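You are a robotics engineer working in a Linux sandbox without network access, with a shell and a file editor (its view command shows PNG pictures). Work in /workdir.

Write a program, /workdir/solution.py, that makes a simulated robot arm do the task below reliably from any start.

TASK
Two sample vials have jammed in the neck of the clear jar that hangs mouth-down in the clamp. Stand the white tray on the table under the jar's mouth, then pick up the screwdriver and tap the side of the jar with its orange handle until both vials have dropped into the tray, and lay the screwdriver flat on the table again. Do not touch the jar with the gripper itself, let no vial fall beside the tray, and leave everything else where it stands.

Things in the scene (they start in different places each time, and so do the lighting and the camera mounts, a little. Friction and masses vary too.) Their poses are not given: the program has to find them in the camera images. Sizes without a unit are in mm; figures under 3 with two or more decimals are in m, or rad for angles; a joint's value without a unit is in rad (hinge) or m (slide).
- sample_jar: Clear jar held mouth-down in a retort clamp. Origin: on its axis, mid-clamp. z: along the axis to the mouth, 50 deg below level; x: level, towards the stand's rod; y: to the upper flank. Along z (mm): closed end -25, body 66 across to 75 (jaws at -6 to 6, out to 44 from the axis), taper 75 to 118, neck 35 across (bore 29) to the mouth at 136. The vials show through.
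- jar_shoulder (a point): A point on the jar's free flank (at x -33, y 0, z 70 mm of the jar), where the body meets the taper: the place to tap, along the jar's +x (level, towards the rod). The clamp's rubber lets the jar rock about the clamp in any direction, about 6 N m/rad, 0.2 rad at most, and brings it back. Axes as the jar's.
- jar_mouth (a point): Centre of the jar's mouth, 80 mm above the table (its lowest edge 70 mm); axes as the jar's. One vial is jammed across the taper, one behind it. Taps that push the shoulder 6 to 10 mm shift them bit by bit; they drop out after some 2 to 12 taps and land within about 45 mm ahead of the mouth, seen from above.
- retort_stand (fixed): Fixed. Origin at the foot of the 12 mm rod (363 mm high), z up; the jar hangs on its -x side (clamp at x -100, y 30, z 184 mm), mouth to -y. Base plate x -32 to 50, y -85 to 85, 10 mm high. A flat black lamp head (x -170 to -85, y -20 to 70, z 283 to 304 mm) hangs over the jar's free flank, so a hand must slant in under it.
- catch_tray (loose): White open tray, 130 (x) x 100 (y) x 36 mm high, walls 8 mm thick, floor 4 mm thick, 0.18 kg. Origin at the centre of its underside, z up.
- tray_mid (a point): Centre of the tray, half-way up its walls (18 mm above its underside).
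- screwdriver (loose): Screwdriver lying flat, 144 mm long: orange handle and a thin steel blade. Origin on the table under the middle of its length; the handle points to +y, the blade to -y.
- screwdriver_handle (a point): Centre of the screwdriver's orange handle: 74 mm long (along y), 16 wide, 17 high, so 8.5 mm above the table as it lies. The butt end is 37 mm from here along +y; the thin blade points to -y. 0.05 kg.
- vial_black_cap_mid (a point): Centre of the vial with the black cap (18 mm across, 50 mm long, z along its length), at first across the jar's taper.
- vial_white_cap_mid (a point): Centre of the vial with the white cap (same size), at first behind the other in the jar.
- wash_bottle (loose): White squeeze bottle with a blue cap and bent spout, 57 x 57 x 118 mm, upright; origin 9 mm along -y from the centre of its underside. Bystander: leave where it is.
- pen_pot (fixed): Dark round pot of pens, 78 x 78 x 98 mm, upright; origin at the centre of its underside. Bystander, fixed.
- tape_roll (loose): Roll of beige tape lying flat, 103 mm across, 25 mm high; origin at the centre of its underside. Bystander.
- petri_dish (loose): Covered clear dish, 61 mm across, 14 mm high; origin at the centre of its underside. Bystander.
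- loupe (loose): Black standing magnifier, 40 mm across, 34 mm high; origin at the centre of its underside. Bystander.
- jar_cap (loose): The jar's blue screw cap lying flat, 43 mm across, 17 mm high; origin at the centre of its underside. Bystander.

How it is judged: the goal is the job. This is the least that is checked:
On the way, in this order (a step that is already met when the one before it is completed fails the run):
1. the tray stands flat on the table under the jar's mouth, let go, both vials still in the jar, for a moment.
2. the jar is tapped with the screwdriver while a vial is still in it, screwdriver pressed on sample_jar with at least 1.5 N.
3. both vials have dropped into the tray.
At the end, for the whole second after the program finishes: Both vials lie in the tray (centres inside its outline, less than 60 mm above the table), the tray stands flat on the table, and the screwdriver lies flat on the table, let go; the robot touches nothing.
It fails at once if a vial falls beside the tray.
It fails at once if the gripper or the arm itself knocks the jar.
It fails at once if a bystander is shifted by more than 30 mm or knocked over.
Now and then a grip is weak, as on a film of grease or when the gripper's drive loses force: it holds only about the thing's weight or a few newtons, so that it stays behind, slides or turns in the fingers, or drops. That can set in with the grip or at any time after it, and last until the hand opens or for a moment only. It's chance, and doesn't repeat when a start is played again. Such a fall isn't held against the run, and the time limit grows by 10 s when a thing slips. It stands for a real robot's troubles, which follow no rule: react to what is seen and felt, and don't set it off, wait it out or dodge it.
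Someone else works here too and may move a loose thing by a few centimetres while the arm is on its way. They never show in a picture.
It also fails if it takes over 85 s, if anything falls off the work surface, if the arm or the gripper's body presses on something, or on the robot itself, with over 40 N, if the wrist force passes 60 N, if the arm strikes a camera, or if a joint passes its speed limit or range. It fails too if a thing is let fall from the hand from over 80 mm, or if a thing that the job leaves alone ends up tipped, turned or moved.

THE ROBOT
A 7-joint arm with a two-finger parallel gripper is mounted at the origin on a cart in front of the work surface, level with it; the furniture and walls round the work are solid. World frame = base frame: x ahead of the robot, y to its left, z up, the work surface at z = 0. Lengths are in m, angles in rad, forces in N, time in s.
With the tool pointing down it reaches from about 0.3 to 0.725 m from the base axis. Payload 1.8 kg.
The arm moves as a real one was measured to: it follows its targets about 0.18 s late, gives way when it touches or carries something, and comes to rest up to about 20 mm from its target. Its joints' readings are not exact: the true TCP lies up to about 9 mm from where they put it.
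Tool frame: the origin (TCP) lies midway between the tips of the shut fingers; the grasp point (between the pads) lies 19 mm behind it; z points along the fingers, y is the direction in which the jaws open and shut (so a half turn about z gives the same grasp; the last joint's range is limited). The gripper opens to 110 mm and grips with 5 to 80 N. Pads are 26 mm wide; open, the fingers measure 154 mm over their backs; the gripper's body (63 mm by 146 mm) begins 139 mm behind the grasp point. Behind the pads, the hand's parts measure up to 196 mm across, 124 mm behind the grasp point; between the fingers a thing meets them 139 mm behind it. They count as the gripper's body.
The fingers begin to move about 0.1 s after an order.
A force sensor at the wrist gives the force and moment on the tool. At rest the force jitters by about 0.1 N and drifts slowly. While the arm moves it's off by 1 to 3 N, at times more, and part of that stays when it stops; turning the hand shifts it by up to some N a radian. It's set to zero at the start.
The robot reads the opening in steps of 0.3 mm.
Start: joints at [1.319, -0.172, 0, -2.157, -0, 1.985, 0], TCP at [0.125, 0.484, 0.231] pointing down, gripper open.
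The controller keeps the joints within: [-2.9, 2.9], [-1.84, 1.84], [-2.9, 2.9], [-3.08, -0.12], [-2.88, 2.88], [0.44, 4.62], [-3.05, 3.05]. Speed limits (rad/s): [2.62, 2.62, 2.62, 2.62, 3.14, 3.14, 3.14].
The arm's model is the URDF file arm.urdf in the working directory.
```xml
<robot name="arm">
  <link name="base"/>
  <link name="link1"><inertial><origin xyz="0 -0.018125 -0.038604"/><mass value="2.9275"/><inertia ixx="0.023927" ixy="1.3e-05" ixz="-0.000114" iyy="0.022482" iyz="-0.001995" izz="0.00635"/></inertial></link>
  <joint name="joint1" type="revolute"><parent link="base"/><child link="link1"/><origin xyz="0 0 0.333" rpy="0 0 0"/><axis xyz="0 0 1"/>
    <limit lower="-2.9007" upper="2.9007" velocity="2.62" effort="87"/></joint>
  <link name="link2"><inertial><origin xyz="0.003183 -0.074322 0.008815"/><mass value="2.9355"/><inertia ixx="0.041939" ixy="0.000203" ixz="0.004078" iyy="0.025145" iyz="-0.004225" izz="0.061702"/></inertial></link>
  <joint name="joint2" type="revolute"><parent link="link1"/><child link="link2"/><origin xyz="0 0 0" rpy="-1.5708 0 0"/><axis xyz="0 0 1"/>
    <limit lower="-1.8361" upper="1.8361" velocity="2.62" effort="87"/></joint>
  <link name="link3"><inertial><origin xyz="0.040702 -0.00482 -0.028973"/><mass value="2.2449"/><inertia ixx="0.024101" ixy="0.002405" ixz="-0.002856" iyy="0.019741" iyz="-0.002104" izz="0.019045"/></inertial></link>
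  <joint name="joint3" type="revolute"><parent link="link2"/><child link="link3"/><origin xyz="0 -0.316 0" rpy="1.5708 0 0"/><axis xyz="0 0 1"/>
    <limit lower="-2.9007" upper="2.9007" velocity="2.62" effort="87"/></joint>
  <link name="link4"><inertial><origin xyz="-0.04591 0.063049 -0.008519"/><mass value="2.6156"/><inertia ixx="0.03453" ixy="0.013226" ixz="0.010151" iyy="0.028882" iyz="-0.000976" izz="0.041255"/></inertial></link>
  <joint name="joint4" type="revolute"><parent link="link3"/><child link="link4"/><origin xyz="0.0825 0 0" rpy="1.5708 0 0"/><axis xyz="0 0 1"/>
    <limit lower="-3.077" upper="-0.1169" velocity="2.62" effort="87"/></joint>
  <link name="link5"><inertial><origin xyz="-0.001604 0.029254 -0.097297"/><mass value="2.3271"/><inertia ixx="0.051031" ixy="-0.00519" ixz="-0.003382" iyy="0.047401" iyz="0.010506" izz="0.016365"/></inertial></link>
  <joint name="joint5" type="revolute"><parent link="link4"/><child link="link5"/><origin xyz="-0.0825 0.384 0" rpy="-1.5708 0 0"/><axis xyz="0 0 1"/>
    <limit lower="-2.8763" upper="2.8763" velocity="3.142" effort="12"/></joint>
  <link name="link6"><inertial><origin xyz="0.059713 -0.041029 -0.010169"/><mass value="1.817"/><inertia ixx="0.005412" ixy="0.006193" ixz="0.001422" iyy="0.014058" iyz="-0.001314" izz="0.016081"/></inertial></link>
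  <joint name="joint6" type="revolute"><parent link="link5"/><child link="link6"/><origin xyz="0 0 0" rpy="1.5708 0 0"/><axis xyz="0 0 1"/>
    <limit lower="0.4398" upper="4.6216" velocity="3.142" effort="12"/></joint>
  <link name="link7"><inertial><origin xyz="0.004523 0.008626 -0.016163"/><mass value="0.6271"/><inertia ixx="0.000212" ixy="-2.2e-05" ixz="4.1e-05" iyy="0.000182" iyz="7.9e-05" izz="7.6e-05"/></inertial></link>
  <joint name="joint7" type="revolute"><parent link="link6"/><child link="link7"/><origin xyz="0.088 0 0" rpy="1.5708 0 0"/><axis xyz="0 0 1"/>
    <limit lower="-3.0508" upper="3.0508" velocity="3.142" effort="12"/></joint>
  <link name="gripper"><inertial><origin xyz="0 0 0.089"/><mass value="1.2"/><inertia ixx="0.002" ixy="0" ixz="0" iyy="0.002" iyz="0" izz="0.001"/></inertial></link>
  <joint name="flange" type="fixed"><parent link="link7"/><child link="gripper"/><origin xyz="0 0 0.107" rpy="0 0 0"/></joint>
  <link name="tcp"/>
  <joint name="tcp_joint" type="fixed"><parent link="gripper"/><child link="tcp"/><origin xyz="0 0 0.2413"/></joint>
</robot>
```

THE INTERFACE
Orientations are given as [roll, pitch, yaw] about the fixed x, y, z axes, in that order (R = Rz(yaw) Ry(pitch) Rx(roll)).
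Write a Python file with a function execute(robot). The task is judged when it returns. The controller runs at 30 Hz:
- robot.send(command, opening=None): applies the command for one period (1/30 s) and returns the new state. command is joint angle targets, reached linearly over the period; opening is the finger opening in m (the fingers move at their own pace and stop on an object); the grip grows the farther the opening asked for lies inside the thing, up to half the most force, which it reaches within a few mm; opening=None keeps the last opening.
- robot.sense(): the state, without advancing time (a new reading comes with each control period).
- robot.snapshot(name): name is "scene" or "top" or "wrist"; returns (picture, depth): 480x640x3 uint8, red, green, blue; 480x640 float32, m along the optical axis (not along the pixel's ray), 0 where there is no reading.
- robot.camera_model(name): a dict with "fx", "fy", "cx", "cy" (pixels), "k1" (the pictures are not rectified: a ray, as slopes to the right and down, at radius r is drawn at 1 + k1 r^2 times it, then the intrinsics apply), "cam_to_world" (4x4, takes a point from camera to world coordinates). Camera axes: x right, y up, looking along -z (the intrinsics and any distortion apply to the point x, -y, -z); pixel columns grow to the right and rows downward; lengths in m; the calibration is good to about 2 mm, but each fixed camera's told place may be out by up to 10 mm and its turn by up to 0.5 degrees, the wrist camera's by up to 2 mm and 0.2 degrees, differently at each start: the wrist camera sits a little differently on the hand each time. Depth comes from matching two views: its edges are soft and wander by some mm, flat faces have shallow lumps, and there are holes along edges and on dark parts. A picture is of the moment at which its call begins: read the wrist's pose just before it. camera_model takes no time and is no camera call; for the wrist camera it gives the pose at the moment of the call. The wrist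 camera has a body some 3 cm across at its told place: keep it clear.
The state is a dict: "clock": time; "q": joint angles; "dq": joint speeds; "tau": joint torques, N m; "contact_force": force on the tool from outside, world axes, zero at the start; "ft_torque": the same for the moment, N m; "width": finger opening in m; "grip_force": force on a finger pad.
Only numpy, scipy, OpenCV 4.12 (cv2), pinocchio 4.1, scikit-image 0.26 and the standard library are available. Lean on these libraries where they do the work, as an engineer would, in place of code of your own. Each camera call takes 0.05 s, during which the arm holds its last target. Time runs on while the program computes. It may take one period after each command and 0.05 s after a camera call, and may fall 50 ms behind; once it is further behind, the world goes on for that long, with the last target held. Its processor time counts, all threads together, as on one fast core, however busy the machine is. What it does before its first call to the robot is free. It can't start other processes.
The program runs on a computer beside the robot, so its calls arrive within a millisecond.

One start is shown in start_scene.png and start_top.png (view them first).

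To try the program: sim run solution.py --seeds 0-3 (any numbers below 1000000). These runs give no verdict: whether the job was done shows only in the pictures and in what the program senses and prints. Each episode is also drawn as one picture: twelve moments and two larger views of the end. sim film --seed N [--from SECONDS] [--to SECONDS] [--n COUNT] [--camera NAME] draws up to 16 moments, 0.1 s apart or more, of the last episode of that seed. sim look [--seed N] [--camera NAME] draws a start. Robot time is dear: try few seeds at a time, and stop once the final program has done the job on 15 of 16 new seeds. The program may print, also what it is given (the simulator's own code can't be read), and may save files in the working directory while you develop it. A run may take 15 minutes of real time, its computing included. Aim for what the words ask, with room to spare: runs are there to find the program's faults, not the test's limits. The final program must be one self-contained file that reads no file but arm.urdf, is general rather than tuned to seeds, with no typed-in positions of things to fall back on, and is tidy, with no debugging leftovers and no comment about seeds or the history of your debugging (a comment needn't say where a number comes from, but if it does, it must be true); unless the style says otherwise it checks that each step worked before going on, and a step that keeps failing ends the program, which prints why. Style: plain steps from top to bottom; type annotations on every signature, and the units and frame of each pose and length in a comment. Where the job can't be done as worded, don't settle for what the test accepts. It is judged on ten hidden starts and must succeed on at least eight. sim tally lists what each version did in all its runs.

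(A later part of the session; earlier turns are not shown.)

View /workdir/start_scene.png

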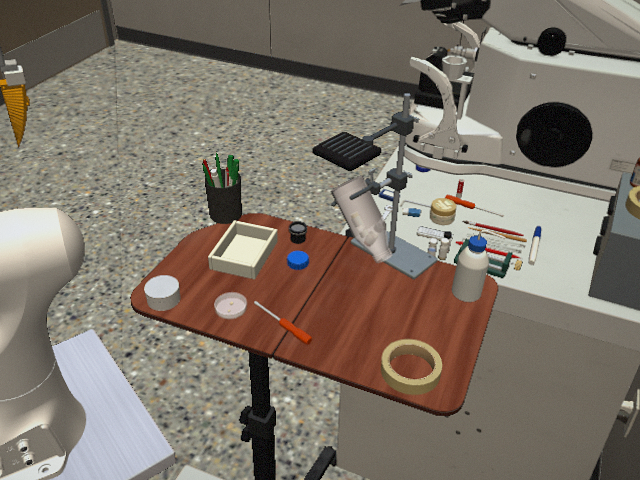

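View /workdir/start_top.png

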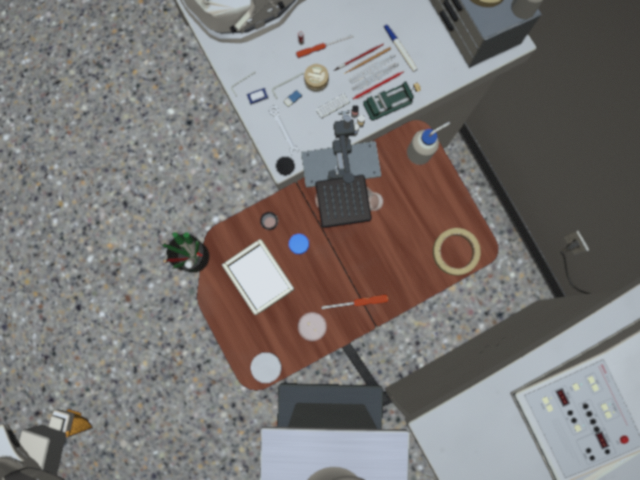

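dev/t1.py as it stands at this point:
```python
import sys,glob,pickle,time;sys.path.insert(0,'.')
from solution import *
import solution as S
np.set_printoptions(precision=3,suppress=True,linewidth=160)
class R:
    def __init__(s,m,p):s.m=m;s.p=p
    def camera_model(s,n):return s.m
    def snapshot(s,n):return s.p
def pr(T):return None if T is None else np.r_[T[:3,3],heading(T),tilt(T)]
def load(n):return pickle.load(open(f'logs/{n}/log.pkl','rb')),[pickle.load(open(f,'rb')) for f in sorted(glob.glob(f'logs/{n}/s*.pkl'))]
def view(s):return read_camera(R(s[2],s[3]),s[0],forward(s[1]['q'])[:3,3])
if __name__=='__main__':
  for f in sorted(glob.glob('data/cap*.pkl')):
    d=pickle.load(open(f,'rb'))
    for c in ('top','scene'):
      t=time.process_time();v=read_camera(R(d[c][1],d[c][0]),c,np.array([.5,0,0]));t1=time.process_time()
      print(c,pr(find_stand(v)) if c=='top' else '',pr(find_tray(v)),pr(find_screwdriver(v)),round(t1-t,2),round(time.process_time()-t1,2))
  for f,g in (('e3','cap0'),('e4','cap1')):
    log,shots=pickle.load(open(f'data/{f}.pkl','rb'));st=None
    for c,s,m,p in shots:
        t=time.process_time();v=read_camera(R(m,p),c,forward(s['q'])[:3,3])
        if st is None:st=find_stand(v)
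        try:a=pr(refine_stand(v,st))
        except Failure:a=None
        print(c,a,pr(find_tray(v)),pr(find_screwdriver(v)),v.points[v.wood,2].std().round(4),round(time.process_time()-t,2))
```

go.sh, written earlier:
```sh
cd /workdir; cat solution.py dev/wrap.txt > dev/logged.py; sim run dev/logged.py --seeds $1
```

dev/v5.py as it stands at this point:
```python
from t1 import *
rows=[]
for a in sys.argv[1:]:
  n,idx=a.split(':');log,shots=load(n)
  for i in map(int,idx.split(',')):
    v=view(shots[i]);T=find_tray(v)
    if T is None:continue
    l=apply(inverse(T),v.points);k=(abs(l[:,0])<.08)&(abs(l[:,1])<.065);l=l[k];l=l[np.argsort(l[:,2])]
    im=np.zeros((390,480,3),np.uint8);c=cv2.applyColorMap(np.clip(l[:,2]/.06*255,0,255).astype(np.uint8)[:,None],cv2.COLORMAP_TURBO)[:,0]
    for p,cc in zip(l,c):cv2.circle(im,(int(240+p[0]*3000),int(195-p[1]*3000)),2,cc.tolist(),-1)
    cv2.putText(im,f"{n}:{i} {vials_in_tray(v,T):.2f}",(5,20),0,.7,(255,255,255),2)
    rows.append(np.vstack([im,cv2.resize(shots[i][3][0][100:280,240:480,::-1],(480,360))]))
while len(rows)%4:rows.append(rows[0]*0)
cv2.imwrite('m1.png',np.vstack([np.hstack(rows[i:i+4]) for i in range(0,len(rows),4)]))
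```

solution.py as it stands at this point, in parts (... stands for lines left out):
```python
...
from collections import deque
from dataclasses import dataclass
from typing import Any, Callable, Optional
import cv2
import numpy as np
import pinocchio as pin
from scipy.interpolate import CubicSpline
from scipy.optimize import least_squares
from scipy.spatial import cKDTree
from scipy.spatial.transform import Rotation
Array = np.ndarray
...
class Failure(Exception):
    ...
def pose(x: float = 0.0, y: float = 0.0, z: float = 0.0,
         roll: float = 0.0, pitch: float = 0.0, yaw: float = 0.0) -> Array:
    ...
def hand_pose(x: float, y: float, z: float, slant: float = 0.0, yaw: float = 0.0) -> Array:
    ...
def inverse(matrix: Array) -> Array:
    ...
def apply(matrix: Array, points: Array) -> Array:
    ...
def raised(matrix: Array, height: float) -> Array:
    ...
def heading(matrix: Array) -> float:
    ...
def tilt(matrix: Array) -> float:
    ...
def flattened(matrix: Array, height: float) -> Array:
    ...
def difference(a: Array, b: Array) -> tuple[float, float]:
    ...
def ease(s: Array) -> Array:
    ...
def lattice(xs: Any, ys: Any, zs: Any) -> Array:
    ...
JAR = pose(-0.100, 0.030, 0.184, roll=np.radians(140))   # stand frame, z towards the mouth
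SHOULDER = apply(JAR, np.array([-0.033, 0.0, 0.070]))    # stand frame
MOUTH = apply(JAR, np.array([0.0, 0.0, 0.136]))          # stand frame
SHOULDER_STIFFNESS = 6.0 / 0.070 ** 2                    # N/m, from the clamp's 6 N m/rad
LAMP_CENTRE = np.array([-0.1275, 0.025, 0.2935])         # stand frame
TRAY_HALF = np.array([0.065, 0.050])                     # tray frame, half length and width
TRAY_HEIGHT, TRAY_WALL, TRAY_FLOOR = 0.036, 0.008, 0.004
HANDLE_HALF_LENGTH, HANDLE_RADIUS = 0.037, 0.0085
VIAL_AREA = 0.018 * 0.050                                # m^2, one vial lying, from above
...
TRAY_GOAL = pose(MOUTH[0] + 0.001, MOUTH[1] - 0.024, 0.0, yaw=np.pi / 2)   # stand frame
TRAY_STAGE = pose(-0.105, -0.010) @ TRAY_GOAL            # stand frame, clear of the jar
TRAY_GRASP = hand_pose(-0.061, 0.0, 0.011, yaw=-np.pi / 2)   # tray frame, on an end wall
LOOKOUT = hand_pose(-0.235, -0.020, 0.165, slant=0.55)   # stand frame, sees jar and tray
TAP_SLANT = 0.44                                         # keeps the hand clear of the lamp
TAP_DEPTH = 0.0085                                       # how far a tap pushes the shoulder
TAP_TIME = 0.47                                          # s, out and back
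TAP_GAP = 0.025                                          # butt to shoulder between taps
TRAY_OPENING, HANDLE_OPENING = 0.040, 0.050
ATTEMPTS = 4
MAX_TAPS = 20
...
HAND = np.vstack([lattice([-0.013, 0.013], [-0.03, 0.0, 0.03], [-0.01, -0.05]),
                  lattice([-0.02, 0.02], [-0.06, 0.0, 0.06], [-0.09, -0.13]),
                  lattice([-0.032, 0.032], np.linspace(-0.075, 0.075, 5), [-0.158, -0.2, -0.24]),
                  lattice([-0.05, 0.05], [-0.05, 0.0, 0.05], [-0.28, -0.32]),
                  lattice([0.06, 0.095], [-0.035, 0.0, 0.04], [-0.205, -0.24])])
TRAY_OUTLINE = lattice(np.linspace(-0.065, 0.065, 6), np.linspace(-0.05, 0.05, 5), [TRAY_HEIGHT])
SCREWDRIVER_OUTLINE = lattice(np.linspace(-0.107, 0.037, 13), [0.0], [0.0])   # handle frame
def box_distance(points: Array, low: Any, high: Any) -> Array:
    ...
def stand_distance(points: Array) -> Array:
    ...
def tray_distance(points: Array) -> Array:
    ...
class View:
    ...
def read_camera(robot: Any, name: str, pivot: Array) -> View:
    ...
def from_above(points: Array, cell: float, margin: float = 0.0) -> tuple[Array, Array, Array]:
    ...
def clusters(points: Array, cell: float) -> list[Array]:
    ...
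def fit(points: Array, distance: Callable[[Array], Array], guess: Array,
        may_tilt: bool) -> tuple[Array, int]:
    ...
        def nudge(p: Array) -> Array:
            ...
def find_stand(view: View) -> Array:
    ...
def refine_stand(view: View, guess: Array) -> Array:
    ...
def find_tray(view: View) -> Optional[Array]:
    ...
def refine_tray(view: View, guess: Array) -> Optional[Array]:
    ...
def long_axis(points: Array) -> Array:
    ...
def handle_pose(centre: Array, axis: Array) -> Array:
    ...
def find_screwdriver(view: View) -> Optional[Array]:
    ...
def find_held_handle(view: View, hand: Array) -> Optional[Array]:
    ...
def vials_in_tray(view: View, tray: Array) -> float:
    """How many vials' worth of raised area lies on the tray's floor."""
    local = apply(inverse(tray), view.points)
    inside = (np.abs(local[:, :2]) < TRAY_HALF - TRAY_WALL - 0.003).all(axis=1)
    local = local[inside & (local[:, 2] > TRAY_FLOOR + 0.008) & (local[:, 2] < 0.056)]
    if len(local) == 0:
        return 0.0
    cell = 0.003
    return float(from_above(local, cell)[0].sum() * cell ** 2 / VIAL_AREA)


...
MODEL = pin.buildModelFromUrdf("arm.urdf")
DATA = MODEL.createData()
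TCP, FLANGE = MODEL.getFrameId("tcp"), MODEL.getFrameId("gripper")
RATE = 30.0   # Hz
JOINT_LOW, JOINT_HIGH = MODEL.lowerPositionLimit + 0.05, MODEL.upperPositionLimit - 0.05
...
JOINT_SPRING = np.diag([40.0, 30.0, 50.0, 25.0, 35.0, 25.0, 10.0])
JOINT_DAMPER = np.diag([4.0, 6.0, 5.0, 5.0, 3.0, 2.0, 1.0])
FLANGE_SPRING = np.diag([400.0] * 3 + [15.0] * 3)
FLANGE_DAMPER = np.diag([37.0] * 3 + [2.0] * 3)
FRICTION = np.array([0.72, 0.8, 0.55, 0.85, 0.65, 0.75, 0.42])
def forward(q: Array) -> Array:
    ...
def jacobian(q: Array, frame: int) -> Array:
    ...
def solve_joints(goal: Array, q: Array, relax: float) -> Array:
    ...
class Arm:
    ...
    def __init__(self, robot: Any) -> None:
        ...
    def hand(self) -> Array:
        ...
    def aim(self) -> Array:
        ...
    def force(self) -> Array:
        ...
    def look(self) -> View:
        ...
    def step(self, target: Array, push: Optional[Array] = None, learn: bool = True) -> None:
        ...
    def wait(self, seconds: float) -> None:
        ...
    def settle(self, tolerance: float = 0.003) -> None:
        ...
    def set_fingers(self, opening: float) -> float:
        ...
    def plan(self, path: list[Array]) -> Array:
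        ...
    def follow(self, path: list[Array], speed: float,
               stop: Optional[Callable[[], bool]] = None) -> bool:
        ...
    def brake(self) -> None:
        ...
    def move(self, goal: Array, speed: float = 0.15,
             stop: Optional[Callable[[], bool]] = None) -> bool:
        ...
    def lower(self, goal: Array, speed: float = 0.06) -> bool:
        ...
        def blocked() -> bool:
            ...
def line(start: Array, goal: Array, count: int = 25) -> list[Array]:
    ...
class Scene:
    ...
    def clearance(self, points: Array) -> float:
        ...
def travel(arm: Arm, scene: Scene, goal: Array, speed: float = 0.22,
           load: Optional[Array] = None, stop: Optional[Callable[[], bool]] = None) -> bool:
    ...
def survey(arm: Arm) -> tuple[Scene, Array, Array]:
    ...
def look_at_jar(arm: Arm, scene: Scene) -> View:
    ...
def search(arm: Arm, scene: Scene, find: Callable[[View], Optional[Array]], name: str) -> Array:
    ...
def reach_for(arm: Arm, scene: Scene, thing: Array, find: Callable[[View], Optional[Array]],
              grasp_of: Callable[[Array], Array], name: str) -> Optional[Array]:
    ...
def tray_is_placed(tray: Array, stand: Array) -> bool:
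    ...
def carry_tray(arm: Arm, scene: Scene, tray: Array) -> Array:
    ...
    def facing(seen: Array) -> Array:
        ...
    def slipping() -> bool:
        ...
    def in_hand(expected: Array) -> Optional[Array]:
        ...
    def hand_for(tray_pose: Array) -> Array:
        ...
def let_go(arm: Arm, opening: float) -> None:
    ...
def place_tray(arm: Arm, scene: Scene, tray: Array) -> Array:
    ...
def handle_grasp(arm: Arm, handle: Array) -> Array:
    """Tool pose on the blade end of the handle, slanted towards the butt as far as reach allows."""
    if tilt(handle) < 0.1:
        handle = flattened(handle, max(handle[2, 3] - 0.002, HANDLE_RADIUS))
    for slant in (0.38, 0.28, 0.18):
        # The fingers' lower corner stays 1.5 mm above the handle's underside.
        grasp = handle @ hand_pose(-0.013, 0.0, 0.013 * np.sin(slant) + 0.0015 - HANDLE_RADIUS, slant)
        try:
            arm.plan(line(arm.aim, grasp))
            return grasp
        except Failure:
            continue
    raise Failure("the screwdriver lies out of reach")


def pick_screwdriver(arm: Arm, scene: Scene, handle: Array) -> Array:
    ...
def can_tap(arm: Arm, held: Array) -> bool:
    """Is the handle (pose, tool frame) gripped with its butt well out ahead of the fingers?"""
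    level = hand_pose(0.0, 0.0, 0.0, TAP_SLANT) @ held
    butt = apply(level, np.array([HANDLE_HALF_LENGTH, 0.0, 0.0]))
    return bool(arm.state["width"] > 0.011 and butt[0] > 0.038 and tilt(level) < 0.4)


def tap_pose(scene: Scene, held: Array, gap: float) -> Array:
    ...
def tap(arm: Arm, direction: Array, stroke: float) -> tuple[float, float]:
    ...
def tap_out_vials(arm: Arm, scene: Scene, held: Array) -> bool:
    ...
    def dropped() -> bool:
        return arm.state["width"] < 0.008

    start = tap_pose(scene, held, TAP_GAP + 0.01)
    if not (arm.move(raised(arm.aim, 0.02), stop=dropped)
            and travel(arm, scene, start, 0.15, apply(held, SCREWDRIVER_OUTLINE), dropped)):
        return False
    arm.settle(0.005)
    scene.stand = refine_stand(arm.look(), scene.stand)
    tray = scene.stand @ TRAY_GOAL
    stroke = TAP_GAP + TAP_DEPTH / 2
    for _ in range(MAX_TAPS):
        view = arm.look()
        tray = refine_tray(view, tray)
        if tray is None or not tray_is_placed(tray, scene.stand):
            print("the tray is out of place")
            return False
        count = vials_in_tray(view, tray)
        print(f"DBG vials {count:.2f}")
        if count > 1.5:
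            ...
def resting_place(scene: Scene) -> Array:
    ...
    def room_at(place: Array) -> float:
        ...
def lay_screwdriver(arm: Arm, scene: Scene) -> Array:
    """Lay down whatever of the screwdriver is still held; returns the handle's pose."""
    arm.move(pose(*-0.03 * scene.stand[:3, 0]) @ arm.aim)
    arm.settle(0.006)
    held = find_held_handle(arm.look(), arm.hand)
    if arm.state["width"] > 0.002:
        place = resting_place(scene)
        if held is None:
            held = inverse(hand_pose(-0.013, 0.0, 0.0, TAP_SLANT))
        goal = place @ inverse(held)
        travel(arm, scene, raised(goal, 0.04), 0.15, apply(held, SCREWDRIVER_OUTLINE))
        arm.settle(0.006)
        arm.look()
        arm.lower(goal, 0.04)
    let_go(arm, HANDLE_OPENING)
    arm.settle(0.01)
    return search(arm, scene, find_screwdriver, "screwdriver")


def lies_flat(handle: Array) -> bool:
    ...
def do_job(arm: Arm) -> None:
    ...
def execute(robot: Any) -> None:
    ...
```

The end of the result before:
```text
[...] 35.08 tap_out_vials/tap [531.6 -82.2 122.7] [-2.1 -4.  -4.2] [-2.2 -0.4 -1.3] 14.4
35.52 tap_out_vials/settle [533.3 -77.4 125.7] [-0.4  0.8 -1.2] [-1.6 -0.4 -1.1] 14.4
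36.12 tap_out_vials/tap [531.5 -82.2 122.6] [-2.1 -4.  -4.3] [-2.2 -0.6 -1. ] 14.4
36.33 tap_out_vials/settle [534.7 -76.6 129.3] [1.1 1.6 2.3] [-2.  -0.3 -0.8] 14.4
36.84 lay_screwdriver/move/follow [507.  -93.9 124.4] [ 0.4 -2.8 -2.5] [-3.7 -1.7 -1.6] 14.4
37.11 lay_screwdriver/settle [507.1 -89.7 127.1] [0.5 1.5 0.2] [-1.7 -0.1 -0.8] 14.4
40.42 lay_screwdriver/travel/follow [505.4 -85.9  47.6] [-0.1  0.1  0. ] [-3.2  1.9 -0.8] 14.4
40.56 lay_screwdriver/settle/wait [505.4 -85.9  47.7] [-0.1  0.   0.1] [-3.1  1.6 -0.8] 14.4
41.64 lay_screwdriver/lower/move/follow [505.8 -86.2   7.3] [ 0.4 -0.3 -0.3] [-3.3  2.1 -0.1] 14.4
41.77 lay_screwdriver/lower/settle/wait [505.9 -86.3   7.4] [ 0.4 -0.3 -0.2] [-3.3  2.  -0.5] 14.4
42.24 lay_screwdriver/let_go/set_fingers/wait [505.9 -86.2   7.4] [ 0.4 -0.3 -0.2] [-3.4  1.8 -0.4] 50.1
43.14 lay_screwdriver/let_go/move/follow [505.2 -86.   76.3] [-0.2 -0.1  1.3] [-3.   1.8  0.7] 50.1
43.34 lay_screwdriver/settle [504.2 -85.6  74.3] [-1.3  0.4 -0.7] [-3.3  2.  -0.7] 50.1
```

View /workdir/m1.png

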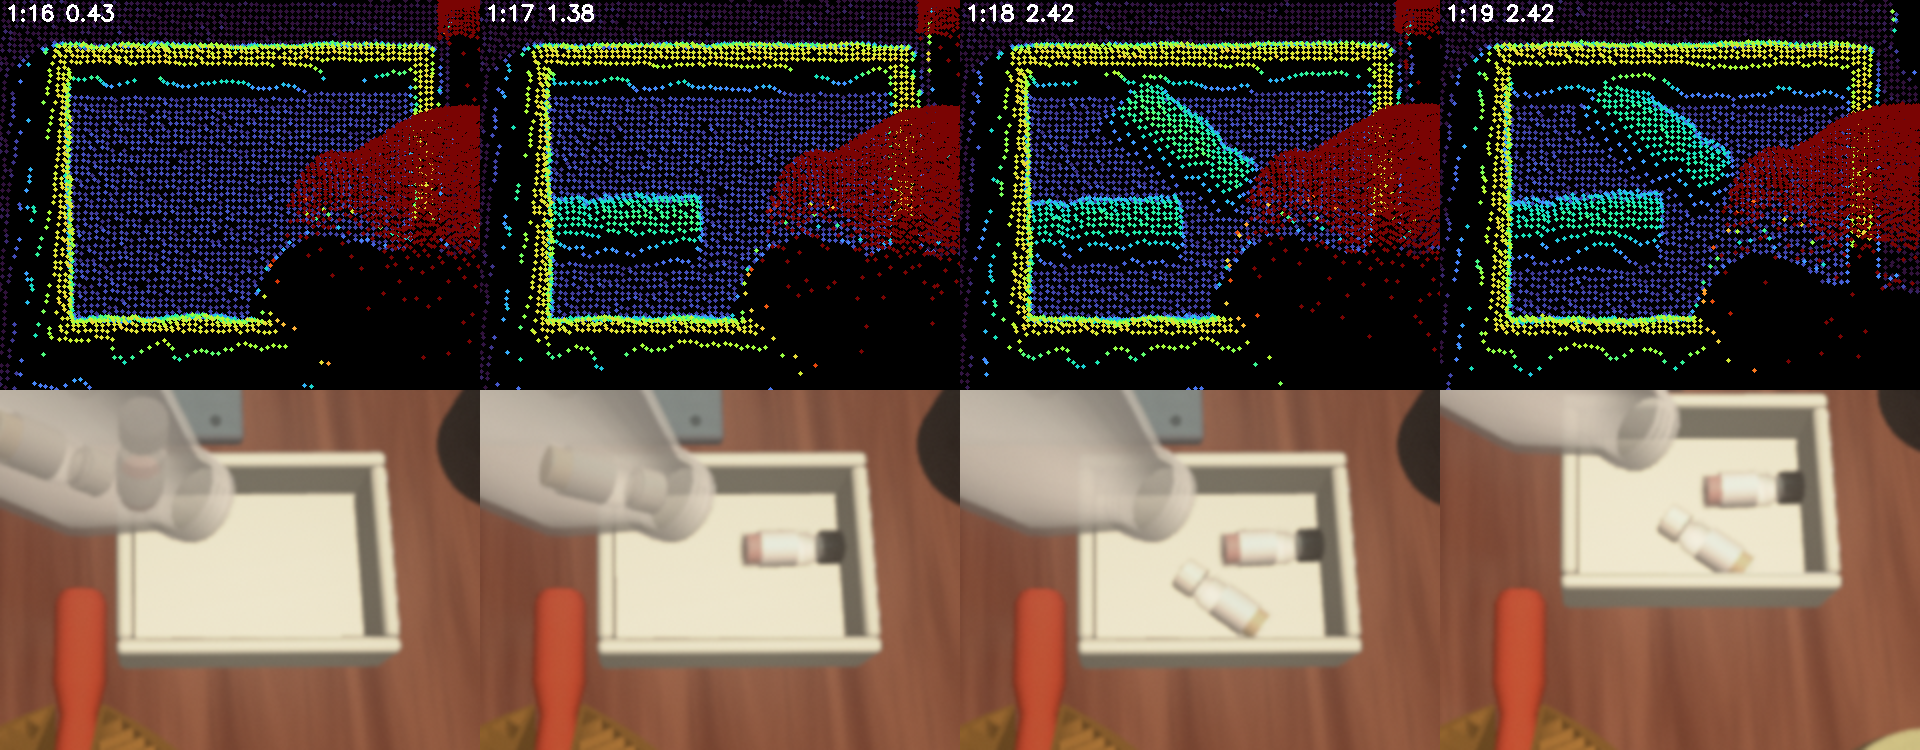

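```bash
cd /workdir; python - <<'E'
s=open('solution.py').read()
s=s.replace('''    return float(from_above(local, cell)[0].sum() * cell ** 2 / VIAL_AREA)''','''    covered = cv2.morphologyEx(from_above(local, cell, margin=2 * cell)[0], cv2.MORPH_OPEN,
                               np.ones((3, 3), np.uint8))   # drops stray points along depth edges
    return float(covered.sum() * cell ** 2 / VIAL_AREA)''')
s=s.replace("hand_pose(-0.013, 0.0, 0.013","hand_pose(-0.018, 0.0, 0.013").replace("hand_pose(-0.013, 0.0, 0.0, TAP","hand_pose(-0.018, 0.0, 0.0, TAP").replace("butt[0] > 0.038","butt[0] > 0.042").replace("count > 1.5","count > 1.3")
open('solution.py','w').write(s)
E
cat > dev/cnt.py <<'E'
from t1 import *
for n in sys.argv[1:]:
  log,shots=load(n);o=[]
  for s in shots[6:]:
    v=view(s);T=find_tray(v)
    o.append('-' if T is None else f'{vials_in_tray(v,T):.2f}')
  print(n,*o)
E
python dev/cnt.py 1; sh dev/go.sh 2-7
```

```text
1 0.00 0.00 0.00 0.00 0.00 0.00 0.00 0.00 0.00 0.00 0.00 0.85 1.73 1.78 1.93 1.81
seed 2: ran (42.98 s, 0.32 s of it while the program computed)
  peaks (forces smoothed over 0.04 s; joint_speed as a share of its limit): {'wrist_N': 5.8, 'joint_speed': 0.64}; upsets: ['catch_tray was moved 19 mm at 3.6 s']
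  printed:
    the screwdriver did not come up in the fingers
    DBG vials 0.00
    DBG t=30.3 stroke 29.2 depth 7.7 peak 4.4 held [13.9  1.1  7.1] [0.97 0.   0.24]
    DBG vials 0.00
    DBG t=31.4 stroke 29.8 depth 8.8 peak 5.1 held [15.   0.9  5.1] [0.95 0.   0.32]
    DBG vials 0.00
    DBG t=32.5 stroke 29.6 depth 8.6 peak 5.9 held [14.6  0.8  5.2] [0.94 0.   0.33]
    DBG vials 0.00
    DBG t=33.5 stroke 29.5 depth 8.7 peak 6.0 held [14.7  0.9  4.9] [0.94 0.   0.33]
    DBG vials 0.00
    DBG t=34.6 stroke 29.4 depth 8.4 peak 6.7 held [14.2  0.9  4.8] [0.95 0.   0.33]
    DBG vials 0.82
    DBG t=35.7 stroke 29.5 depth 9.0 peak 6.6 held [14.3  0.8  5.9] [0.95 0.   0.32]
    DBG vials 1.66
    Done: both vials are in the tray and the screwdriver lies on the table.
    log 4 clock 41.6083
seed 3: ran (34.96 s, 0.33 s of it while the program computed)
  peaks (forces smoothed over 0.04 s; joint_speed as a share of its limit): {'wrist_N': 7.67, 'joint_speed': 0.64}; upsets: ['catch_tray was moved 25 mm at 1.5 s']
  printed:
    DBG vials 0.00
    DBG t=28.2 stroke 29.2 depth 7.7 peak 4.4 held [14.3  0.4  5.7] [0.94 0.   0.35]
    DBG vials 0.00
    DBG t=29.3 stroke 29.8 depth 7.5 peak 6.7 held [12.8  0.7  6.2] [0.95 0.   0.31]
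    DBG vials 0.00
    DBG t=30.3 stroke 30.5 depth 7.7 peak 7.6 held [12.8  0.5  4.5] [0.93 0.   0.38]
    DBG vials 0.00
    DBG t=31.5 stroke 31.1 depth 8.2 peak 8.1 held [12.9  0.5  5.4] [0.94 0.   0.35]
    DBG vials 1.12
    DBG t=32.6 stroke 31.3 depth 8.7 peak 7.3 held [13.1  0.7  6.3] [0.94 0.   0.34]
    DBG vials 1.55
    Stopped: there is no room for the hand where it has to go.
    log 2 clock 33.6083
seed 4: ran (35.36 s, 0.24 s of it while the program computed)
  peaks (forces smoothed over 0.04 s; joint_speed as a share of its limit): {'wrist_N': 5.54, 'joint_speed': 0.64}
  printed:
    DBG vials 0.00
    DBG t=27.0 stroke 29.2 depth 7.9 peak 4.3 held [13.9  0.8  6. ] [0.95 0.   0.31]
    DBG vials 0.00
    DBG t=28.1 stroke 29.7 depth 8.5 peak 6.0 held [14.3  0.6  5.3] [0.94 0.   0.33]
    DBG vials 0.00
    DBG t=29.1 stroke 29.7 depth 8.5 peak 5.9 held [14.   0.5  5.3] [0.94 0.   0.33]
    DBG vials 0.00
    DBG t=30.2 stroke 29.7 depth 9.3 peak 5.6 held [15.3  0.5  5.7] [0.94 0.   0.34]
    DBG vials 0.00
    DBG t=31.1 stroke 29.2 depth 8.5 peak 6.0 held [14.1  0.5  5.1] [0.94 0.   0.34]
    DBG vials 0.00
    DBG t=32.1 stroke 29.2 depth 8.7 peak 6.0 held [14.3  0.6  5.2] [0.94 0.   0.34]
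    DBG vials 0.91
    DBG t=33.1 stroke 29.0 depth 8.7 peak 6.0 held [14.2  0.4  4.8] [0.93 0.   0.38]
    DBG vials 1.76
    Stopped: there is no room for the hand where it has to go.
    log 3 clock 34.0083
seed 5: ran (47.98 s, 0.24 s of it while the program computed)
  peaks (forces smoothed over 0.04 s; joint_speed as a share of its limit): {'wrist_N': 6.47, 'joint_speed': 0.62}
  printed:
    DBG vials 0.00
    DBG t=26.9 stroke 29.2 depth 9.1 peak 4.6 held [16.7  1.2  7.3] [0.95 0.   0.32]
    DBG vials 0.00
    DBG t=28.0 stroke 28.8 depth 9.9 peak 4.0 held [18.5  1.2  7. ] [0.93 0.   0.36]
    DBG vials 0.00
    DBG t=29.0 stroke 27.8 depth 7.3 peak 6.1 held [14.9  1.2  6.1] [0.94 0.   0.34]
    DBG vials 0.00
    DBG t=30.1 stroke 28.7 depth 9.9 peak 4.5 held [18.3  1.1  7.2] [0.93 0.   0.36]
    DBG vials 0.00
    DBG t=31.1 stroke 27.6 depth 9.2 peak 4.8 held [17.5  1.   7.4] [0.94 0.   0.34]
    DBG vials 0.00
    DBG t=32.1 stroke 27.1 depth 7.1 peak 5.7 held [13.9  1.1  6.8] [0.95 0.   0.31]
    DBG vials 0.97
    DBG t=33.2 stroke 28.1 depth 8.6 peak 5.5 held [15.4  1.1  6.7] [0.93 0.   0.36]
    DBG vials 1.11
    DBG t=34.5 stroke 28.1 depth 7.4 peak 7.7 held [14.6  1.3  5.7] [0.92 0.   0.4 ]
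    DBG vials 1.16
    DBG t=35.4 stroke 28.9 depth 8.1 peak 6.6 held [14.5  0.9  7.4] [0.93 0.   0.36]
    DBG vials 1.19
    DBG t=36.4 stroke 29.2 depth 8.1 peak 6.9 held [14.5  1.   6.6] [0.93 0.   0.38]
    DBG vials 1.21
    DBG t=37.4 stroke 29.5 depth 8.1 peak 7.3 held [14.2  1.   6.7] [0.93 0.   0.37]
    DBG vials 1.05
    DBG t=38.4 stroke 29.7 depth 8.2 peak 7.9 held [14.4  1.1  6.3] [0.92 0.   0.39]
    DBG vials 1.13
    DBG t=39.5 stroke 29.9 depth 8.8 peak 7.2 held [15.1  0.9  7. ] [0.93 0.   0.37]
    DBG vials 1.10
    DBG t=40.4 stroke 29.7 depth 8.1 peak 6.8 held [14.1  1.1  6.2] [0.92 0.   0.38]
    DBG vials 1.17
    DBG t=41.5 stroke 29.9 depth 8.3 peak 7.6 held [14.3  1.1  6.3] [0.92 0.   0.38]
    DBG vials 1.20
    DBG t=42.5 stroke 30.1 depth 8.5 peak 7.9 held [14.5  1.1  6.4] [0.92 0.   0.38]
    DBG vials 1.11
    DBG t=43.6 stroke 30.1 depth 9.4 peak 7.0 held [15.7  1.1  7.8] [0.93 0.   0.37]
    DBG vials 1.15
    DBG t=44.6 stroke 29.5 depth 8.4 peak 6.9 held [14.8  1.1  6.9] [0.92 0.   0.38]
    DBG vials 1.14
    DBG t=45.5 stroke 29.5 depth 8.6 peak 6.7 held [15.2  1.1  6.7] [0.92 0.   0.39]
    DBG vials 1.07
    DBG t=46.5 stroke 29.4 depth 8.7 peak 5.7 held [15.4  1.1  6.8] [0.92 0.   0.4 ]
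    Stopped: the vials have not both dropped after 20 taps.
    log 5 clock 46.675
seed 6: ran (41.22 s, 0.2 s of it while the program computed)
  peaks (forces smoothed over 0.04 s; joint_speed as a share of its limit): {'wrist_N': 6.66, 'joint_speed': 0.64}
  printed:
    DBG vials 0.00
    DBG t=27.0 stroke 29.2 depth 7.3 peak 4.9 held [12.8  1.1  6.1] [0.95 0.   0.32]
    DBG vials 0.00
    DBG t=28.0 stroke 30.1 depth 8.1 peak 7.1 held [12.8  1.   6.3] [0.94 0.   0.33]
    DBG vials 0.00
    DBG t=29.1 stroke 30.3 depth 8.2 peak 6.9 held [12.5  0.9  6.9] [0.95 0.   0.32]
    DBG vials 0.00
    DBG t=30.1 stroke 30.5 depth 8.4 peak 7.3 held [13.2  1.3  5.3] [0.93 0.   0.36]
    DBG vials 0.00
    DBG t=31.2 stroke 30.6 depth 8.4 peak 7.5 held [12.9  1.2  5.8] [0.94 0.   0.33]
    DBG vials 0.80
    DBG t=32.2 stroke 30.6 depth 8.8 peak 7.7 held [13.1  1.1  6.2] [0.93 0.   0.36]
    DBG vials 0.96
    DBG t=33.6 stroke 30.4 depth 9.2 peak 6.7 held [14.3  1.2  6.7] [0.92 0.   0.4 ]
    DBG vials 1.61
    Done: both vials are in the tray and the screwdriver lies on the table.
    log 7 clock 39.9167
seed 7: ran (36.46 s, 0.21 s of it while the program computed)
  peaks (forces smoothed over 0.04 s; joint_speed as a share of its limit): {'wrist_N': 7.14, 'joint_speed': 0.65}
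  printed:
    DBG vials 0.00
    DBG t=24.7 stroke 29.2 depth 11.1 peak 4.1 held [16.9 -0.2  6.2] [0.91 0.   0.42]
    DBG vials 0.00
    DBG t=25.8 stroke 27.4 depth 9.6 peak 4.3 held [15.9 -0.1  6.4] [0.93 0.   0.38]
    DBG vials 0.00
    DBG t=26.9 stroke 26.6 depth 9.7 peak 4.6 held [16.2 -0.   6. ] [0.91 0.   0.41]
    DBG vials 0.00
    DBG t=27.9 stroke 25.8 depth 8.5 peak 4.1 held [14.8 -0.   5.4] [0.92 0.   0.39]
    DBG vials 0.75
    DBG t=29.3 stroke 25.9 depth 7.7 peak 4.2 held [13.7  0.   5.3] [0.92 0.   0.39]
    DBG vials 1.66
    Done: both vials are in the tray and the screwdriver lies on the table.
    log 6 clock 35.1583
seed 2 drawn, picture: /workdir/pics/film_25_2.png
seed 3 drawn, picture: /workdir/pics/film_25_3.png
seed 4 drawn, picture: /workdir/pics/film_25_4.png
seed 5 drawn, picture: /workdir/pics/film_25_5.png
seed 6 drawn, picture: /workdir/pics/film_25_6.png
seed 7 drawn, picture: /workdir/pics/film_25_7.png
6 run
```

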